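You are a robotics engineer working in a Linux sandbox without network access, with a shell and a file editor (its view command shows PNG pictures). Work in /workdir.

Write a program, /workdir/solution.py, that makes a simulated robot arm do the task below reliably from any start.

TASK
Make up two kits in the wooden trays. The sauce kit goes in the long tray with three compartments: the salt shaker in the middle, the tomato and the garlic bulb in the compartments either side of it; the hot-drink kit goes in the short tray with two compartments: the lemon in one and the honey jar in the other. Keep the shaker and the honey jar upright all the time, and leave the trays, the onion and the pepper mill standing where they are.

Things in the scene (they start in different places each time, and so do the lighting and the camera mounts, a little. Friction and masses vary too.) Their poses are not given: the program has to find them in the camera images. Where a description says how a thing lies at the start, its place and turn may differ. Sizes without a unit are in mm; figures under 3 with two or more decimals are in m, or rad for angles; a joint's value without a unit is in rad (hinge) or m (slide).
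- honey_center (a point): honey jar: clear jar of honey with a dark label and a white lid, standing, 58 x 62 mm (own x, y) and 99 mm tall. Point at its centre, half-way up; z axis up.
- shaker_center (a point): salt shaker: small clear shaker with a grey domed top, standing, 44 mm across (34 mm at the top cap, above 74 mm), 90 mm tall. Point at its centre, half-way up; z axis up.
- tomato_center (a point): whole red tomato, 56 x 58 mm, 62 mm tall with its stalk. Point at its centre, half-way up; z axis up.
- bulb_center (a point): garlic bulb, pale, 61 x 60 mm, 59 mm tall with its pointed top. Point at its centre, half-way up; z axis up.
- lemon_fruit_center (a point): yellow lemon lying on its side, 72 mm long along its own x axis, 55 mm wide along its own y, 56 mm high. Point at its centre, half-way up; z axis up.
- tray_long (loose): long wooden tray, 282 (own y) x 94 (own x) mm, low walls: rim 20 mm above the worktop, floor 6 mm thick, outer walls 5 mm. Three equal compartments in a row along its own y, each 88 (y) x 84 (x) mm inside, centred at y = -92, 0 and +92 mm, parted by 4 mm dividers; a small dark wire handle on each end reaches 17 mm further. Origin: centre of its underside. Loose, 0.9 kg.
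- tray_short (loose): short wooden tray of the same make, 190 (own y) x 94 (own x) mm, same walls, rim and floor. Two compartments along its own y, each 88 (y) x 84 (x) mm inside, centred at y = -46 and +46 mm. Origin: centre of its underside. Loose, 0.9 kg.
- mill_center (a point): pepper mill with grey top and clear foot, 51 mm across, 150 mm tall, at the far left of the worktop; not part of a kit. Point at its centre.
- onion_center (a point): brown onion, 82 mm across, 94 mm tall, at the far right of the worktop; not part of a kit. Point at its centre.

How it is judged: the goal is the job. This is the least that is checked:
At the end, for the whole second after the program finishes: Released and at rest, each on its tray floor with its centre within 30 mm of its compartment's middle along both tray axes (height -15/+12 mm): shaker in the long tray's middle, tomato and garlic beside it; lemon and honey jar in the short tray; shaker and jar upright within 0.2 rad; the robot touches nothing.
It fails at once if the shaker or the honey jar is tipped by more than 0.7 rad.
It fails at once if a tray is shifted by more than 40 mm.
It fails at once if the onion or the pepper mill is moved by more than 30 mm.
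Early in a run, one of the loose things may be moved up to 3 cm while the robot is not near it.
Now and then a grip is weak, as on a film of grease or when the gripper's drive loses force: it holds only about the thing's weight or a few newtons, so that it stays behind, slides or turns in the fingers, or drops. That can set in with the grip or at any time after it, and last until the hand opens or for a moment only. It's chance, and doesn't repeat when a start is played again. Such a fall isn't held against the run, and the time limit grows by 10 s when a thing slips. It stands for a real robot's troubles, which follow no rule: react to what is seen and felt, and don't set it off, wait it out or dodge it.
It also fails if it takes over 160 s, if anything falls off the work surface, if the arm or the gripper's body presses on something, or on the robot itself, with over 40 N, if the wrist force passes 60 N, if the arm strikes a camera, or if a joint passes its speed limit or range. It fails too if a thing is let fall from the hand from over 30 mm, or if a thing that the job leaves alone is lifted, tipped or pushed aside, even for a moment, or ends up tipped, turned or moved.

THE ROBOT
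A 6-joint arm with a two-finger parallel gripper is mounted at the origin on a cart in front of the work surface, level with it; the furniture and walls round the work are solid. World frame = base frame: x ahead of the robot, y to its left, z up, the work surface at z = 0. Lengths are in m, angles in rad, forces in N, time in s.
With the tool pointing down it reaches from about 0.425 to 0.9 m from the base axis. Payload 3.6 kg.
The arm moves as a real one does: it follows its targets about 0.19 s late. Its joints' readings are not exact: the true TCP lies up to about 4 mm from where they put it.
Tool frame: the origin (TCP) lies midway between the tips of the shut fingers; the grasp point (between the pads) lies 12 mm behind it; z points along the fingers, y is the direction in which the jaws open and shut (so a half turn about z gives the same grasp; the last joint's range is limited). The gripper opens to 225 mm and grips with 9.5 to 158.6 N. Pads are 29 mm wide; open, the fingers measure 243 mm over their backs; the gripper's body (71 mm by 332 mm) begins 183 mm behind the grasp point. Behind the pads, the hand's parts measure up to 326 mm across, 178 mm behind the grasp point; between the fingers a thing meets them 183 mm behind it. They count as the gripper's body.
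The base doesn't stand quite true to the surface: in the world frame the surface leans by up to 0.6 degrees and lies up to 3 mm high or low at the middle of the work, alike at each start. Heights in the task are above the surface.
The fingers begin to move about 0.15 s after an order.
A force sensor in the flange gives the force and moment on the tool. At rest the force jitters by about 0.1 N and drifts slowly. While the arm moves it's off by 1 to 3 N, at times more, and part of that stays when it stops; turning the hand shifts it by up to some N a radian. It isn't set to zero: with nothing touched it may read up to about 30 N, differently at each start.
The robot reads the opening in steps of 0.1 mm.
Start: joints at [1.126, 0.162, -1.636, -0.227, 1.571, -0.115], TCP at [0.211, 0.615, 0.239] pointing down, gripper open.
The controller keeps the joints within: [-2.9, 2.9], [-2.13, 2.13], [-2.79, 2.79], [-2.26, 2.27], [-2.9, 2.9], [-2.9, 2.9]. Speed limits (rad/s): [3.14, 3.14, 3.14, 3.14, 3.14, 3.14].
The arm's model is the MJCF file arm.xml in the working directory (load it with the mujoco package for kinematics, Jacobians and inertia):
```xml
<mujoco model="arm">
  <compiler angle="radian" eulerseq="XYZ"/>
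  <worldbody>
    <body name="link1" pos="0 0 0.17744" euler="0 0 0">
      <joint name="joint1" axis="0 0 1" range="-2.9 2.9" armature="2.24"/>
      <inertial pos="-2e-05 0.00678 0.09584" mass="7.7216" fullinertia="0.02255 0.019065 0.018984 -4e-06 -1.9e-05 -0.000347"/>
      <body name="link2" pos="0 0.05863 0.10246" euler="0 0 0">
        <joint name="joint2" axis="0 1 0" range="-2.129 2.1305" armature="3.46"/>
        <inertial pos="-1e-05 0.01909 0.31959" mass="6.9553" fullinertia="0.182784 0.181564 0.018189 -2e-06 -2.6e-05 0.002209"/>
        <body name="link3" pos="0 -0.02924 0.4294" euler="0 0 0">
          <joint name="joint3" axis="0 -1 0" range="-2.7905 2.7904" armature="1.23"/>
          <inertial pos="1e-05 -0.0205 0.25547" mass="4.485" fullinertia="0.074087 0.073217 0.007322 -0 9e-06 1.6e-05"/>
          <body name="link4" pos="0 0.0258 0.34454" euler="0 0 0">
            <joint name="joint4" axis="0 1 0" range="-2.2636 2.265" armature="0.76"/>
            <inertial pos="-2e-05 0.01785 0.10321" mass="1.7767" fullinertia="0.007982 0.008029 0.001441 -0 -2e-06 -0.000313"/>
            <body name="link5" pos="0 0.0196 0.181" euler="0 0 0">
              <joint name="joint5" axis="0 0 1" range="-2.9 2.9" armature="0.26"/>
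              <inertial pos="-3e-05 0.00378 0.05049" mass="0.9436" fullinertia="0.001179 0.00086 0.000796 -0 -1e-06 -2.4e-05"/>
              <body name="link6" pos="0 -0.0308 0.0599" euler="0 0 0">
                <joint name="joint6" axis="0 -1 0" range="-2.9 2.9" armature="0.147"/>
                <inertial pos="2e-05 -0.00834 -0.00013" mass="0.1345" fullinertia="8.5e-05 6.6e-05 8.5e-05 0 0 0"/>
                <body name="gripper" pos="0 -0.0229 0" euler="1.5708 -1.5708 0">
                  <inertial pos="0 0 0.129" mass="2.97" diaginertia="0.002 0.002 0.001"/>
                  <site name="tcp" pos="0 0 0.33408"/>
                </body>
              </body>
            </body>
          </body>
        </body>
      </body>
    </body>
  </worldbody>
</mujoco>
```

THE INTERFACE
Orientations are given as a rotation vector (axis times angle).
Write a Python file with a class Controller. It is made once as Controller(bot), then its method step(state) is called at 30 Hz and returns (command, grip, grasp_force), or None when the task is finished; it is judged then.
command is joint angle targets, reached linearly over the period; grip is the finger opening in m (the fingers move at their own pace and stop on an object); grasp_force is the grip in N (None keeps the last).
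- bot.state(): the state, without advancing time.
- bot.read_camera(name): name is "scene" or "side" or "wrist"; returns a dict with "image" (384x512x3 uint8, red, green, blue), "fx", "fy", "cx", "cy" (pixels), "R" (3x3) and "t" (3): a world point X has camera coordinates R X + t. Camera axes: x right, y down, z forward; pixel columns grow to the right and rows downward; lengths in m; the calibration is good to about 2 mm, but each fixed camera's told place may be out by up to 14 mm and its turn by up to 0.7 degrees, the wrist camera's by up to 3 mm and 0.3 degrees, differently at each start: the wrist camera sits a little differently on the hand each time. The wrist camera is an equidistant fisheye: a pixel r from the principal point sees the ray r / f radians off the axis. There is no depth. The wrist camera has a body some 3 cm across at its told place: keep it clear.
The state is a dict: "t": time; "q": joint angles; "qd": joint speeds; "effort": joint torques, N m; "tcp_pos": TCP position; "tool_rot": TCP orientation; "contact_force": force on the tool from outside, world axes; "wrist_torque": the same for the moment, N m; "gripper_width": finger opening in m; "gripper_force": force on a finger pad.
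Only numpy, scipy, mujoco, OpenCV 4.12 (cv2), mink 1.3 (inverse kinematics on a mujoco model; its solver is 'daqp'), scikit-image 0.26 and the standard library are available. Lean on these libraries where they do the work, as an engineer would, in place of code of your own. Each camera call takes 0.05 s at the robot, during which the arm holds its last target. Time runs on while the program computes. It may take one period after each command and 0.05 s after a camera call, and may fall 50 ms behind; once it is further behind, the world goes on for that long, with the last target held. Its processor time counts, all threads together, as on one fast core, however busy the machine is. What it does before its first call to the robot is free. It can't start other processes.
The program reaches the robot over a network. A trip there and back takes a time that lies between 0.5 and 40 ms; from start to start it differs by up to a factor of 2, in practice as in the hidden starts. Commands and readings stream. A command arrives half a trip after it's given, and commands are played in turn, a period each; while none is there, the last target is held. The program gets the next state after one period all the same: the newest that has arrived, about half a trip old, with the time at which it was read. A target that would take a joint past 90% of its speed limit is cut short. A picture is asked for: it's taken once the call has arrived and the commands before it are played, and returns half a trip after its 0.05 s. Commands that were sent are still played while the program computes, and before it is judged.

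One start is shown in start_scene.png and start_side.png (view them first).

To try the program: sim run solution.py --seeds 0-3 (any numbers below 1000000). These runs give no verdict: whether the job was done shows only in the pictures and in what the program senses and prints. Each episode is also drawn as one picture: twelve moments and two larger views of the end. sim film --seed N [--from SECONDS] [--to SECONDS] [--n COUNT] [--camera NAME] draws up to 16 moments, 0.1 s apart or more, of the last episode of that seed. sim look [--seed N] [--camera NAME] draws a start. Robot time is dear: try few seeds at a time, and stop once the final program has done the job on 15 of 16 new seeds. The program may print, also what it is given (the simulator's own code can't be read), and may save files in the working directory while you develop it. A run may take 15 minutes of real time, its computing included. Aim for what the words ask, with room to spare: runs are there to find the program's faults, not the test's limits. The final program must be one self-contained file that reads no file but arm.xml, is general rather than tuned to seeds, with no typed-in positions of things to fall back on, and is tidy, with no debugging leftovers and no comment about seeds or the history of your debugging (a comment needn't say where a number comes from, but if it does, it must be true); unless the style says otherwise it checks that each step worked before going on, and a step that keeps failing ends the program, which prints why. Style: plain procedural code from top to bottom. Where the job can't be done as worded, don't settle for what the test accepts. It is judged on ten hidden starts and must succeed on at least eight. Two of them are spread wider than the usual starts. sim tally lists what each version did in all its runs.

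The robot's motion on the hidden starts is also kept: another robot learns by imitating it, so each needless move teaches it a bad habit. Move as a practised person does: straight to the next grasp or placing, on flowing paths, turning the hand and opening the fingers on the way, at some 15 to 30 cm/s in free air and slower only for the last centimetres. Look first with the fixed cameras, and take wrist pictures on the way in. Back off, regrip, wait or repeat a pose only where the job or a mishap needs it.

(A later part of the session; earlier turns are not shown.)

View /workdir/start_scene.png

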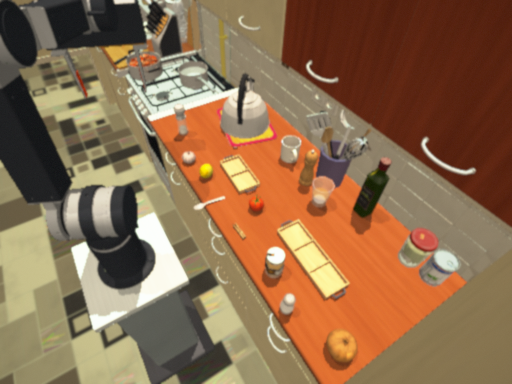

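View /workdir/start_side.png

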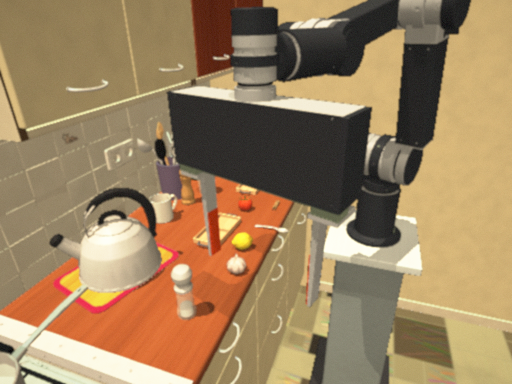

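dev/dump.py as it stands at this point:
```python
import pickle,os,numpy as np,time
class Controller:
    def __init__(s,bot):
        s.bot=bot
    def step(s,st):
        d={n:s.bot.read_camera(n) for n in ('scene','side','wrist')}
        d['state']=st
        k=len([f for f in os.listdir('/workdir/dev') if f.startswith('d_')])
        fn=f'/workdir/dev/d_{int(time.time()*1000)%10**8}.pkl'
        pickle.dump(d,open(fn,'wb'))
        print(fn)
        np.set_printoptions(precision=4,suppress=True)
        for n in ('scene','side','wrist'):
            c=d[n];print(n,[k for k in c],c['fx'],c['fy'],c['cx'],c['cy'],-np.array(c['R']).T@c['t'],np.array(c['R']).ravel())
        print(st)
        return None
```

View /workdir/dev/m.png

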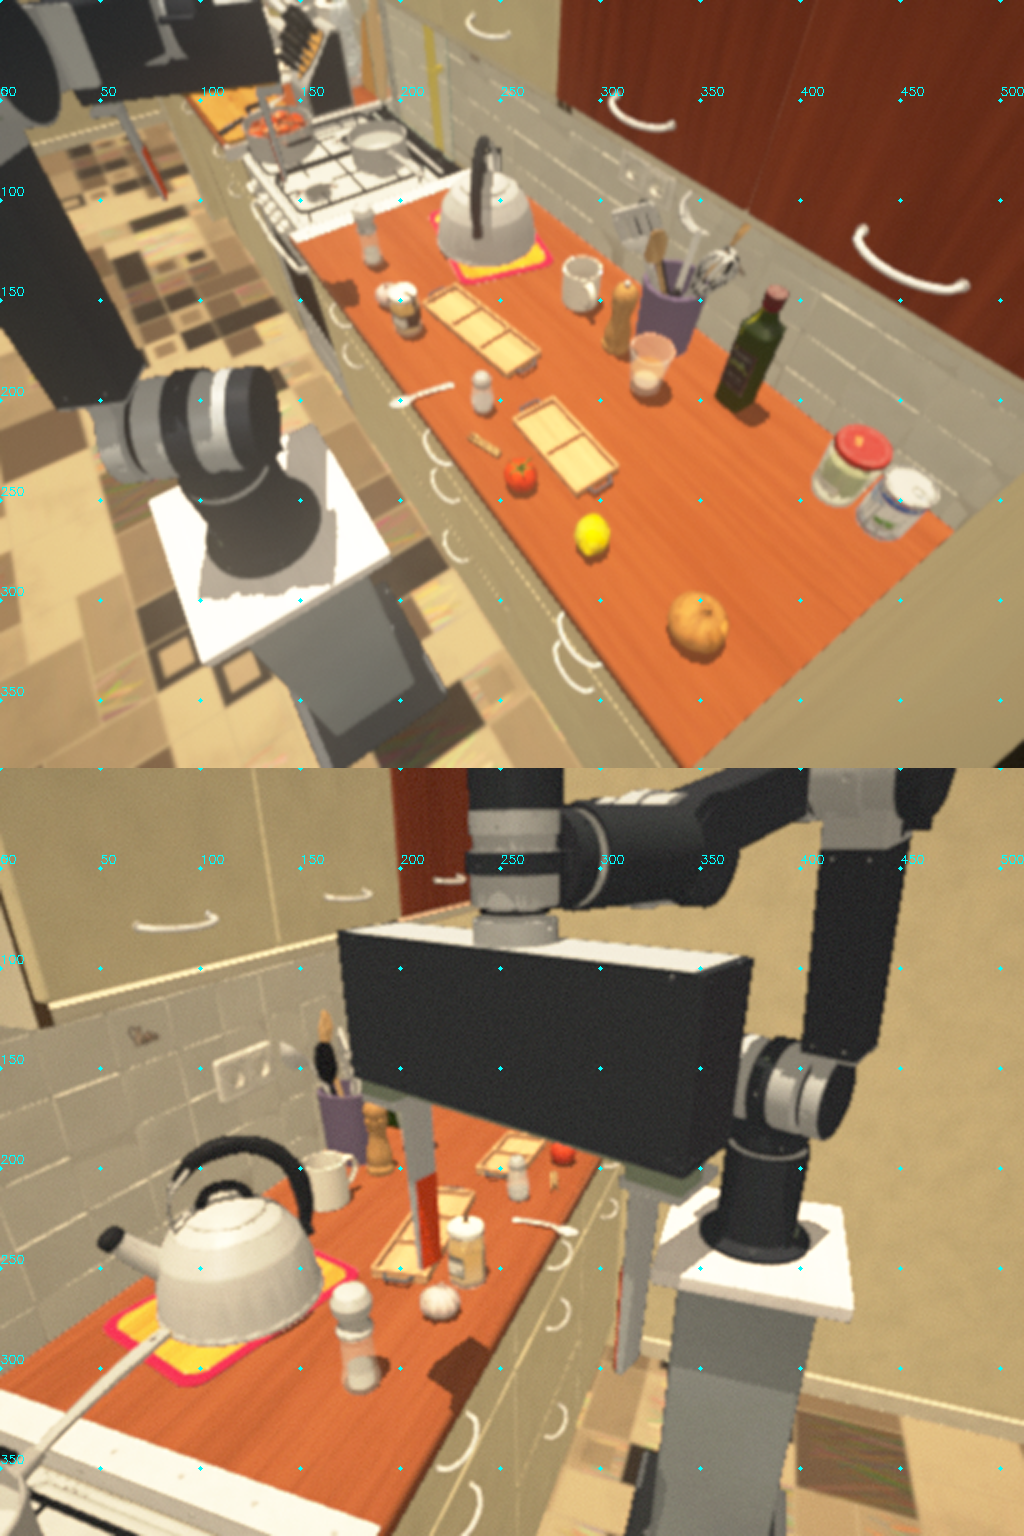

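```bash
cd /workdir; cat > dev/v3.py <<'E'
import pickle,glob,cv2,numpy as np,mujoco
np.set_printoptions(precision=3,suppress=True)
fs=sorted(glob.glob('dev/d_*.pkl'))
d=pickle.load(open(fs[0],'rb'))
def ray(n,u,v):
    c=d[n];R=np.array(c['R']);r=R.T@[(u-c['cx'])/c['fx'],(v-c['cy'])/c['fy'],1];return -R.T@c['t'],r/np.linalg.norm(r)
def tri(a,b):
    A=0;B=0
    for o,r in(ray('scene',a[0]/2,a[1]/2),ray('side',b[0]/2,(b[1]-768)/2)):
        M=np.eye(3)-np.outer(r,r);A=A+M;B=B+M@o
    X=np.linalg.solve(A,B);return X,np.linalg.norm(M@(X-o))
print('cab corner',tri((558,105),(400,921)))
print('handle',tri((640,125),(448,880)))
print('handle2',tri((487,32),(348,896)))
print('kettle top',tri((485,138),(240,1138)))
print('wood mill',tri((628,282),(376,1102)))
print('honey top',tri((403,293),(465,1224)))
print('mill top',tri((362,210),(351,1290)))
print('utensil',tri((657,232),(325,1040)))
m=mujoco.MjModel.from_xml_path('arm.xml');D=mujoco.MjData(m)
D.qpos[:]=d['state']['q'];mujoco.mj_kinematics(m,D);print(D.xpos,D.site_xpos,D.site_xmat)
from scipy.optimize import least_squares
from scipy.spatial.transform import Rotation as Ro
for r in(.36,.38,.4,.425,.45,.6):
  for z in(.015,.1,.2):
    def f(q):
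        D.qpos[:]=q;mujoco.mj_kinematics(m,D)
        return np.r_[D.site_xpos[0]-[r,0,z],Ro.from_matrix(D.site_xmat[0].reshape(3,3)@np.diag([1,-1,-1])).as_rotvec()]
    s=least_squares(f,[0,.3,-2,-.8,1.57,0]);print(r,z,s.x,s.cost<1e-9)
E
python dev/v3.py
```

```text
cab corner (array([0.623, 0.062, 0.5  ]), np.float64(0.00975167778685579))
handle (array([ 0.614, -0.116,  0.548]), np.float64(0.005289715321903641))
handle2 (array([0.611, 0.227, 0.555]), np.float64(0.010389028663502472))
kettle top (array([0.709, 0.423, 0.26 ]), np.float64(0.023678651757795377))
wood mill (array([ 0.751, -0.005,  0.144]), np.float64(0.017346103355507007))
honey top (array([0.419, 0.293, 0.09 ]), np.float64(0.006393170497691957))
mill top (array([0.456, 0.546, 0.136]), np.float64(0.007911467002950198))
utensil (array([0.829, 0.004, 0.247]), np.float64(0.008302259156375268))
[[ 0.     0.     0.   ]
 [ 0.     0.     0.177]
 [-0.053  0.025  0.28 ]
 [ 0.003  0.075  0.704]
 [ 0.125  0.389  0.626]
 [ 0.185  0.561  0.626]
 [ 0.211  0.615  0.595]
 [ 0.211  0.615  0.572]] [[0.21  0.615 0.238]] [[ 0.324  0.946 -0.     0.946 -0.324 -0.001 -0.001 -0.    -1.   ]]
0.36 0.015 [-0.209 -0.122 -2.769 -1.077  1.571 -0.209] True
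0.36 0.1 [-0.209 -0.437 -2.562 -0.553  1.571 -0.209] True
0.36 0.2 [-0.209 -0.562 -2.294 -0.162  1.571 -0.209] True
0.38 0.015 [-0.198 -0.064 -2.726 -1.091  1.571 -0.198] True
0.38 0.1 [-0.198 -0.366 -2.532 -0.595  1.571 -0.198] True
0.38 0.2 [-0.198 -0.5   -2.272 -0.201  1.571 -0.198] True
0.4 0.015 [-0.188 -0.012 -2.68  -1.096  1.571 -0.188] True
0.4 0.1 [-0.188 -0.3   -2.498 -0.628  1.571 -0.188] True
0.4 0.2 [-0.188 -0.44  -2.247 -0.236  1.571 -0.188] True
0.425 0.015 [-0.177  0.045 -2.62  -1.094  1.571 -0.177] True
0.425 0.1 [-0.177 -0.223 -2.453 -0.659  1.571 -0.177] True
0.425 0.2 [-0.177 -0.368 -2.211 -0.273  1.571 -0.177] True
0.45 0.015 [-0.167  0.097 -2.558 -1.084  1.571 -0.167] True
0.45 0.1 [-0.167 -0.152 -2.403 -0.68   1.571 -0.167] True
0.45 0.2 [-0.167 -0.298 -2.171 -0.302  1.571 -0.167] True
0.6 0.015 [-0.125  0.362 -2.152 -0.943  1.571 -0.125] True
0.6 0.1 [-0.125  0.196 -2.042 -0.667  1.571 -0.125] True
0.6 0.2 [-0.125  0.074 -1.854 -0.357  1.571 -0.125] True
```

```bash
cd /workdir; cat > dev/survey.py <<'E'
import pickle,os,numpy as np,time,mujoco,mink
from scipy.spatial.transform import Rotation as Ro
M=mujoco.MjModel.from_xml_path('arm.xml');C=mink.Configuration(M);T=mink.FrameTask('tcp','site',1,1)
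def ik(p,q):
    C.update(q);R=Ro.from_euler('z',p[3]).as_matrix()@np.diag([1,-1,-1.])
    T.set_target(mink.SE3.from_rotation_and_translation(mink.SO3.from_matrix(R),p[:3]))
    for _ in range(3): C.integrate_inplace(mink.solve_ik(C,[T],1,'daqp',damping=1e-6),1)
    return C.q.copy()
def job(bot,st):
    log=[];pics=[]
    q=st['q'].copy();p=np.r_[st['tcp_pos'],1.24]
    def snap():
        t=time.process_time();d={n:bot.read_camera(n) for n in ('wrist','scene','side')};d['state']=bot.state();pics.append(d)
    snap()
    for goal,Tt,g,stop in[([.42,.36,.19,.3],1.8,.1,1),([.44,.18,.14,0],1.2,.1,1),([.44,-.02,.14,0],1.2,.1,1),([.44,-.2,.14,-.5],1.2,.06,1),([.44,-.38,.14,-1.2],1.3,.0,1)]:
        n=int(Tt*30);p0=p.copy()
        for i in range(n+12):
            s=min(1,(i+1)/n);s=s**3*(10-15*s+6*s*s);p=p0+s*(np.array(goal)-p0);t0=time.process_time();q=ik(p,q);dt=time.process_time()-t0
            st=yield q,g,40
            log.append((p.copy(),g,st,dt))
            if i==n*2//3: pics.append({'wrist':bot.read_camera('wrist'),'state':bot.state()})
        snap()
    pickle.dump((log,pics),open(f'/workdir/dev/s_{int(time.time()*1000)%10**8}.pkl','wb'))
class Controller:
    def __init__(s,bot): s.bot=bot;s.g=None
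    def step(s,st):
        try:
            if s.g is None: s.g=job(s.bot,st);return next(s.g)
            return s.g.send(st)
        except StopIteration: return None
E
time sim run dev/survey.py --seeds 0-1; sim run dev/dump.py --seeds 2-25 | grep -c ran;  ls dev pics
```

```text
seed 0: ran (11.19 s)
  peaks (forces smoothed over 0.04 s; joint_speed as a share of its limit): {'wrist_N': 3.64, 'joint_speed': 0.21}
seed 1: ran (11.2 s)
  peaks (forces smoothed over 0.04 s; joint_speed as a share of its limit): {'wrist_N': 3.64, 'joint_speed': 0.21}
seed 0 drawn, picture: /workdir/pics/film_4_0.png
seed 1 drawn, picture: /workdir/pics/film_4_1.png
2 run
24
dev:
b.png
d_15212583.pkl
d_15212652.pkl
d_15421975.pkl
d_15422285.pkl
d_15422677.pkl
d_15424483.pkl
d_15431715.pkl
d_15432507.pkl
d_15437247.pkl
d_15438947.pkl
d_15441219.pkl
d_15444079.pkl
d_15446544.pkl
d_15448464.pkl
d_15449731.pkl
d_15456815.pkl
d_15457125.pkl
d_15458126.pkl
d_15461729.pkl
d_15466363.pkl
d_15466844.pkl
d_15468755.pkl
d_15473159.pkl
d_15475942.pkl
d_15476558.pkl
d_15478729.pkl
dump.py
m.png
s_15405750.pkl
s_15406339.pkl
survey.py
v1.py
v2.py
v3.py

pics:
film_4_0.png
film_4_1.png
look_1.png
look_2.png
look_3.png
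look_4.png
look_5.png
look_6.png
look_7.png

real	0m37.655s
user	0m0.035s
sys	0m0.011s
```

```bash
cd /workdir; cat > dev/v4.py <<'E'
import pickle,glob,cv2,numpy as np
np.set_printoptions(precision=4,suppress=True,linewidth=200)
for k,f in enumerate(sorted(glob.glob('dev/s_*.pkl'))):
    log,pics=pickle.load(open(f,'rb'))
    w=[p['wrist']['image'][...,::-1] for p in pics]+[0*pics[0]['wrist']['image']]
    cv2.imwrite(f'dev/w{k}.png',np.vstack([np.hstack(w[i:i+4]) for i in(0,4,8)]))
    if k==0:
        a=[p for p in pics if 'side' in p]
        cv2.imwrite('dev/m.png',np.vstack([np.hstack([p[n]['image'][...,::-1] for p in a[i:i+3]]) for n in('scene','side') for i in (0,3)]))
        for p,g,st,dt in log[::2][:75]: print(round(st['t'],3),p[:3],st['tcp_pos'],g,st['gripper_width'],st['contact_force'].round(1),round(dt*1e3,1))
        print([(round(st['t'],2),g,st['gripper_width'],round(st['gripper_force'],1)) for p,g,st,dt in log[-52:]])
fs=sorted(glob.glob('dev/d_*.pkl'))
out=[]
for f in fs[2:]:
    d=pickle.load(open(f,'rb'))
    c=d['scene'];R=np.array(c['R']);t=np.array(c['t'])
    xs=np.arange(0.3,.72,0.002);ys=np.arange(0.7,-0.66,-0.002)
    X,Y=np.meshgrid(xs,ys,indexing='ij')
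    P=np.stack([X,Y,0*X+.02],-1)@R.T+t
    u=(c['fx']*P[...,0]/P[...,2]+c['cx']).astype('f4');v=(c['fy']*P[...,1]/P[...,2]+c['cy']).astype('f4')
    o=cv2.remap(c['image'],u,v,cv2.INTER_CUBIC)[::-1,:,::-1].copy()
    for x in (.4,.55):
        k=int(round((.72-x)*500));cv2.line(o,(0,k),(1600,k),(255,255,255))
    out.append(o)
cv2.imwrite('dev/b.png',np.vstack([np.hstack(out[i:i+3]) for i in range(0,24,3)]))
E
python dev/v4.py
```

View /workdir/dev/w0.png

View /workdir/dev/m.png

View /workdir/dev/b.png

```text
0.192 [0.2104 0.6147 0.238 ] [0.2104 0.6147 0.238 ] 0.1 0.2249 [  6.9  13.  -21.3] 1.9
0.258 [0.2107 0.6143 0.238 ] [0.2104 0.6147 0.238 ] 0.1 0.2249 [  6.8  13.1 -21.5] 1.7
0.325 [0.2118 0.613  0.2377] [0.2104 0.6147 0.238 ] 0.1 0.22437999999999997 [  6.7  13.  -21.5] 1.9
0.392 [0.2141 0.6102 0.2372] [0.2104 0.6147 0.238 ] 0.1 0.21839999999999998 [  6.7  13.  -21.5] 0.0
0.458 [0.2178 0.6057 0.2363] [0.2106 0.6141 0.2378] 0.1 0.21020999999999998 [  5.2  13.9 -20.9] 0.0
0.525 [0.2231 0.5992 0.2351] [0.212  0.6117 0.237 ] 0.1 0.20137 [  5.3  14.3 -22.2] 0.0
0.592 [0.2301 0.5908 0.2335] [0.2151 0.6082 0.2363] 0.1 0.1924 [  5.   15.  -22.2] 1.0
0.658 [0.2387 0.5804 0.2315] [0.2197 0.6029 0.2355] 0.1 0.18342999999999998 [  5.1  15.  -21.1] 0.0
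0.725 [0.2488 0.5681 0.2292] [0.2259 0.5957 0.2343] 0.1 0.17445999999999998 [  5.3  14.1 -21.3] 0.8
0.792 [0.2603 0.5541 0.2266] [0.2336 0.5866 0.2326] 0.1 0.16549 [  5.6  14.9 -21.7] 1.0
0.858 [0.2729 0.5387 0.2237] [0.2428 0.5757 0.2307] 0.1 0.15652 [  6.5  13.1 -21.4] 0.0
0.925 [0.2865 0.5222 0.2206] [0.2533 0.5631 0.2284] 0.1 0.14742 [  6.5  14.  -22.1] 2.1
0.992 [0.3007 0.505  0.2173] [0.2651 0.5491 0.2258] 0.1 0.13845 [  7.   14.3 -21.8] 0.0
1.058 [0.3152 0.4874 0.214 ] [0.2779 0.5338 0.223 ] 0.1 0.12947999999999998 [  7.1  14.2 -21.3] 0.0
1.125 [0.3297 0.4697 0.2107] [0.2915 0.5175 0.2199] 0.1 0.12050999999999999 [  7.9  13.8 -21.3] 1.0
1.192 [0.3439 0.4525 0.2074] [0.3055 0.5005 0.2167] 0.1 0.11153999999999999 [  8.6  12.8 -21.6] 0.0
1.258 [0.3574 0.436  0.2043] [0.3198 0.4832 0.2135] 0.1 0.10347999999999999 [  8.9  12.4 -21.5] 0.0
1.325 [0.3701 0.4206 0.2014] [0.3339 0.4661 0.2102] 0.1 0.10088 [  8.9  11.5 -21.6] 0.6
1.392 [0.3816 0.4067 0.1988] [0.3476 0.4493 0.207 ] 0.1 0.10022999999999999 [  9.9  11.9 -22.3] 0.0
1.508 [0.3917 0.3944 0.1965] [0.3686 0.4233 0.202 ] 0.1 0.09996999999999999 [ 12.8   8.9 -22.5] 1.9
1.575 [0.4003 0.3839 0.1945] [0.3771 0.4126 0.2   ] 0.1 0.09996999999999999 [  9.7  11.4 -21.5] 0.0
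1.642 [0.4073 0.3755 0.1929] [0.3856 0.4021 0.198 ] 0.1 0.09996999999999999 [ 11.1  10.8 -20.6] 2.4
1.708 [0.4126 0.369  0.1917] [0.3938 0.392  0.1961] 0.1 0.09996999999999999 [ 11.3  10.3 -21.9] 0.0
1.775 [0.4163 0.3645 0.1909] [0.4012 0.3829 0.1944] 0.1 0.09996999999999999 [ 11.   10.2 -21.9] 0.0
1.842 [0.4186 0.3618 0.1903] [0.4074 0.3753 0.1929] 0.1 0.09996999999999999 [ 11.2   9.3 -22.1] 0.0
1.908 [0.4197 0.3604 0.1901] [0.4122 0.3695 0.1918] 0.1 0.09996999999999999 [ 11.8   8.9 -22.1] 2.4
1.975 [0.42 0.36 0.19] [0.4156 0.3653 0.1912] 0.1 0.09996999999999999 [ 11.6   9.2 -21.8] 1.7
2.042 [0.42 0.36 0.19] [0.4177 0.3628 0.1908] 0.1 0.09996999999999999 [ 11.5   9.7 -22.2] 0.0
2.108 [0.42 0.36 0.19] [0.4189 0.3613 0.1906] 0.1 0.09996999999999999 [ 10.8  10.  -22.2] 1.6
2.175 [0.42 0.36 0.19] [0.4195 0.3607 0.1905] 0.1 0.09996999999999999 [ 10.7  10.3 -22.2] 1.5
2.242 [0.42 0.36 0.19] [0.4198 0.3604 0.1905] 0.1 0.09996999999999999 [ 10.4  10.3 -21.8] 1.5
2.308 [0.42 0.36 0.19] [0.4199 0.3602 0.1905] 0.1 0.09996999999999999 [ 10.2  10.6 -21.8] 0.8
2.375 [0.42 0.36 0.19] [0.4199 0.3602 0.1904] 0.1 0.09996999999999999 [ 10.2  10.3 -22. ] 1.9
2.6 [0.42 0.36 0.19] [0.42   0.3601 0.1904] 0.1 0.09996999999999999 [ 10.3  10.5 -21.9] 0.0
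2.667 [0.4201 0.3591 0.1897] [0.42   0.3601 0.1904] 0.1 0.09996999999999999 [ 10.4  10.5 -22. ] 0.0
2.733 [0.4204 0.3561 0.1889] [0.4201 0.3599 0.1903] 0.1 0.09996999999999999 [ 10.3  10.7 -21.9] 0.0
2.8 [0.4211 0.3503 0.1873] [0.4202 0.3592 0.1897] 0.1 0.09996999999999999 [ 10.6  11.1 -21.2] 0.0
2.867 [0.4221 0.3414 0.1848] [0.4202 0.3568 0.1883] 0.1 0.09996999999999999 [ 10.4  11.3 -21.6] 1.9
2.933 [0.4234 0.3293 0.1815] [0.4207 0.3524 0.187 ] 0.1 0.09996999999999999 [ 11.1  12.7 -21.2] 1.8
3.0 [0.4251 0.3145 0.1774] [0.4216 0.3454 0.1852] 0.1 0.09996999999999999 [ 10.5  11.3 -21.1] 2.5
3.067 [0.4269 0.2976 0.1727] [0.4229 0.3355 0.1827] 0.1 0.09996999999999999 [ 10.7  12.2 -20.9] 0.0
3.133 [0.429  0.2794 0.1676] [0.4244 0.3228 0.1794] 0.1 0.09996999999999999 [ 10.6  11.3 -21.1] 0.0
3.2 [0.431  0.2606 0.1624] [0.4263 0.3079 0.1754] 0.1 0.09996999999999999 [ 10.3  10.8 -21.4] 0.0
3.267 [0.4331 0.2424 0.1573] [0.4283 0.2913 0.1708] 0.1 0.09996999999999999 [ 11.1  10.2 -20.6] 1.7
3.333 [0.4349 0.2255 0.1526] [0.4303 0.2736 0.1659] 0.1 0.09996999999999999 [ 11.4   9.4 -22. ] 0.0
3.4 [0.4366 0.2107 0.1485] [0.4323 0.2558 0.1609] 0.1 0.09996999999999999 [ 10.5   8.6 -21.3] 2.3
3.517 [0.4379 0.1986 0.1452] [0.435 0.228 0.153] 0.1 0.09996999999999999 [ 11.5   6.6 -23.2] 0.0
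3.583 [0.4389 0.1897 0.1427] [0.4361 0.2168 0.1499] 0.1 0.09996999999999999 [ 11.4   8.5 -21.7] 0.0
3.65 [0.4396 0.1839 0.1411] [0.4372 0.2064 0.1471] 0.1 0.09996999999999999 [ 10.8   8.4 -22. ] 2.5
3.717 [0.4399 0.1809 0.1403] [0.4381 0.1972 0.1445] 0.1 0.09996999999999999 [ 11.1   7.1 -22.6] 0.0
3.783 [0.44 0.18 0.14] [0.4388 0.19   0.1425] 0.1 0.09996999999999999 [ 11.5   6.8 -21.8] 0.0
3.85 [0.44 0.18 0.14] [0.4393 0.1852 0.1412] 0.1 0.09996999999999999 [ 11.2   6.9 -21.7] 0.0
3.917 [0.44 0.18 0.14] [0.4396 0.1825 0.1405] 0.1 0.09996999999999999 [ 11.3   8.1 -22.3] 0.0
3.983 [0.44 0.18 0.14] [0.4398 0.1812 0.1402] 0.1 0.09996999999999999 [ 11.    8.4 -21.5] 0.0
4.05 [0.44 0.18 0.14] [0.4399 0.1806 0.1401] 0.1 0.09996999999999999 [ 11.1   8.9 -21.8] 0.0
4.117 [0.44 0.18 0.14] [0.44   0.1803 0.1401] 0.1 0.09996999999999999 [ 11.3   8.8 -21.6] 2.5
4.183 [0.44 0.18 0.14] [0.44   0.1802 0.14  ] 0.1 0.09996999999999999 [ 11.2   9.  -21.8] 2.4
4.408 [0.44 0.18 0.14] [0.44   0.1801 0.14  ] 0.1 0.09996999999999999 [ 11.3   9.1 -21.8] 0.4
4.475 [0.44  0.179 0.14 ] [0.44   0.1801 0.14  ] 0.1 0.09996999999999999 [ 11.3   9.3 -21.9] 0.0
4.542 [0.44   0.1757 0.14  ] [0.44   0.1799 0.14  ] 0.1 0.09996999999999999 [ 11.2   9.5 -21.7] 0.0
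4.608 [0.44   0.1693 0.14  ] [0.4401 0.179  0.1401] 0.1 0.09996999999999999 [ 10.8  10.2 -21.7] 1.6
4.675 [0.44   0.1593 0.14  ] [0.4403 0.1766 0.1402] 0.1 0.09996999999999999 [ 11.1  10.6 -21.9] 0.0
4.742 [0.44   0.1459 0.14  ] [0.4408 0.1718 0.1405] 0.1 0.09996999999999999 [ 11.2  10.3 -22. ] 0.0
4.808 [0.44   0.1295 0.14  ] [0.4415 0.164  0.1409] 0.1 0.09996999999999999 [ 11.   10.5 -21.8] 1.5
4.875 [0.44   0.1107 0.14  ] [0.4426 0.1532 0.1416] 0.1 0.09996999999999999 [ 11.2  10.8 -22. ] 1.8
4.942 [0.44   0.0904 0.14  ] [0.4433 0.1392 0.1419] 0.1 0.09996999999999999 [ 11.5  10.7 -21. ] 0.0
5.008 [0.44   0.0696 0.14  ] [0.4434 0.1225 0.1419] 0.1 0.09996999999999999 [ 11.9   9.7 -21.7] 1.3
5.075 [0.44   0.0493 0.14  ] [0.4435 0.1039 0.1419] 0.1 0.09996999999999999 [ 11.2   8.6 -22.3] 0.0
5.142 [0.44   0.0305 0.14  ] [0.4437 0.0843 0.1419] 0.1 0.09996999999999999 [ 10.1   8.  -23.5] 0.0
5.208 [0.44   0.0141 0.14  ] [0.4437 0.0644 0.1419] 0.1 0.09996999999999999 [ 11.4   7.3 -21.9] 1.2
5.325 [0.44   0.0007 0.14  ] [0.4435 0.0335 0.1419] 0.1 0.09996999999999999 [ 10.8   6.  -22.5] 1.9
5.392 [ 0.44   -0.0093  0.14  ] [0.4433 0.0209 0.1418] 0.1 0.09996999999999999 [ 11.2   8.4 -22.3] 0.0
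5.458 [ 0.44   -0.0157  0.14  ] [0.4431 0.0092 0.1418] 0.1 0.09996999999999999 [ 10.8   7.7 -21.6] 1.8
5.525 [ 0.44  -0.019  0.14 ] [ 0.443  -0.0011  0.1418] 0.1 0.09996999999999999 [ 11.2   6.7 -20.9] 0.0
5.592 [ 0.44 -0.02  0.14] [ 0.4426 -0.0091  0.1417] 0.1 0.09996999999999999 [ 10.5   7.  -21.2] 2.1
[(7.83, 0.06, 0.060059999999999995, 0.0), (8.02, 0.0, 0.060059999999999995, 0.0), (8.05, 0.0, 0.060059999999999995, 0.0), (8.08, 0.0, 0.060059999999999995, 0.0), (8.12, 0.0, 0.060059999999999995, 0.0), (8.15, 0.0, 0.059539999999999996, 0.0), (8.18, 0.0, 0.057069999999999996, 0.0), (8.22, 0.0, 0.053559999999999997, 0.0), (8.25, 0.0, 0.049659999999999996, 0.0), (8.28, 0.0, 0.045369999999999994, 0.0), (8.32, 0.0, 0.04094999999999999, 0.0), (8.35, 0.0, 0.03653, 0.0), (8.38, 0.0, 0.03211, 0.0), (8.42, 0.0, 0.027559999999999998, 0.0), (8.45, 0.0, 0.023139999999999997, 0.0), (8.48, 0.0, 0.01859, 0.0), (8.52, 0.0, 0.014169999999999999, 0.0), (8.55, 0.0, 0.009619999999999998, 0.0), (8.58, 0.0, 0.0052, 0.0), (8.62, 0.0, 0.0026, 0.0), (8.65, 0.0, 0.0013, 0.0), (8.68, 0.0, 0.00065, 0.0), (8.72, 0.0, 0.00052, 0.0), (8.75, 0.0, 0.00052, 0.0), (8.78, 0.0, 0.00052, 0.0), (8.82, 0.0, 0.00052, 0.0), (8.85, 0.0, 0.00052, 0.0), (8.88, 0.0, 0.00052, 0.0), (8.97, 0.0, 0.00052, 0.0), (9.01, 0.0, 0.00052, 0.0), (9.04, 0.0, 0.00052, 0.0), (9.07, 0.0, 0.00052, 0.0), (9.11, 0.0, 0.00052, 0.0), (9.14, 0.0, 0.00052, 0.0), (9.18, 0.0, 0.00052, 0.0), (9.21, 0.0, 0.00052, 0.0), (9.24, 0.0, 0.00052, 0.0), (9.28, 0.0, 0.00052, 0.0), (9.31, 0.0, 0.00052, 0.0), (9.34, 0.0, 0.00052, 0.0), (9.38, 0.0, 0.00052, 0.0), (9.41, 0.0, 0.00052, 0.0), (9.44, 0.0, 0.00052, 0.0), (9.47, 0.0, 0.00052, 0.0), (9.51, 0.0, 0.00052, 0.0), (9.54, 0.0, 0.00052, 0.0), (9.57, 0.0, 0.00052, 0.0), (9.61, 0.0, 0.00052, 0.0), (9.64, 0.0, 0.00052, 0.0), (9.68, 0.0, 0.00052, 0.0), (9.71, 0.0, 0.00052, 0.0), (9.74, 0.0, 0.00052, 0.0)]
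```

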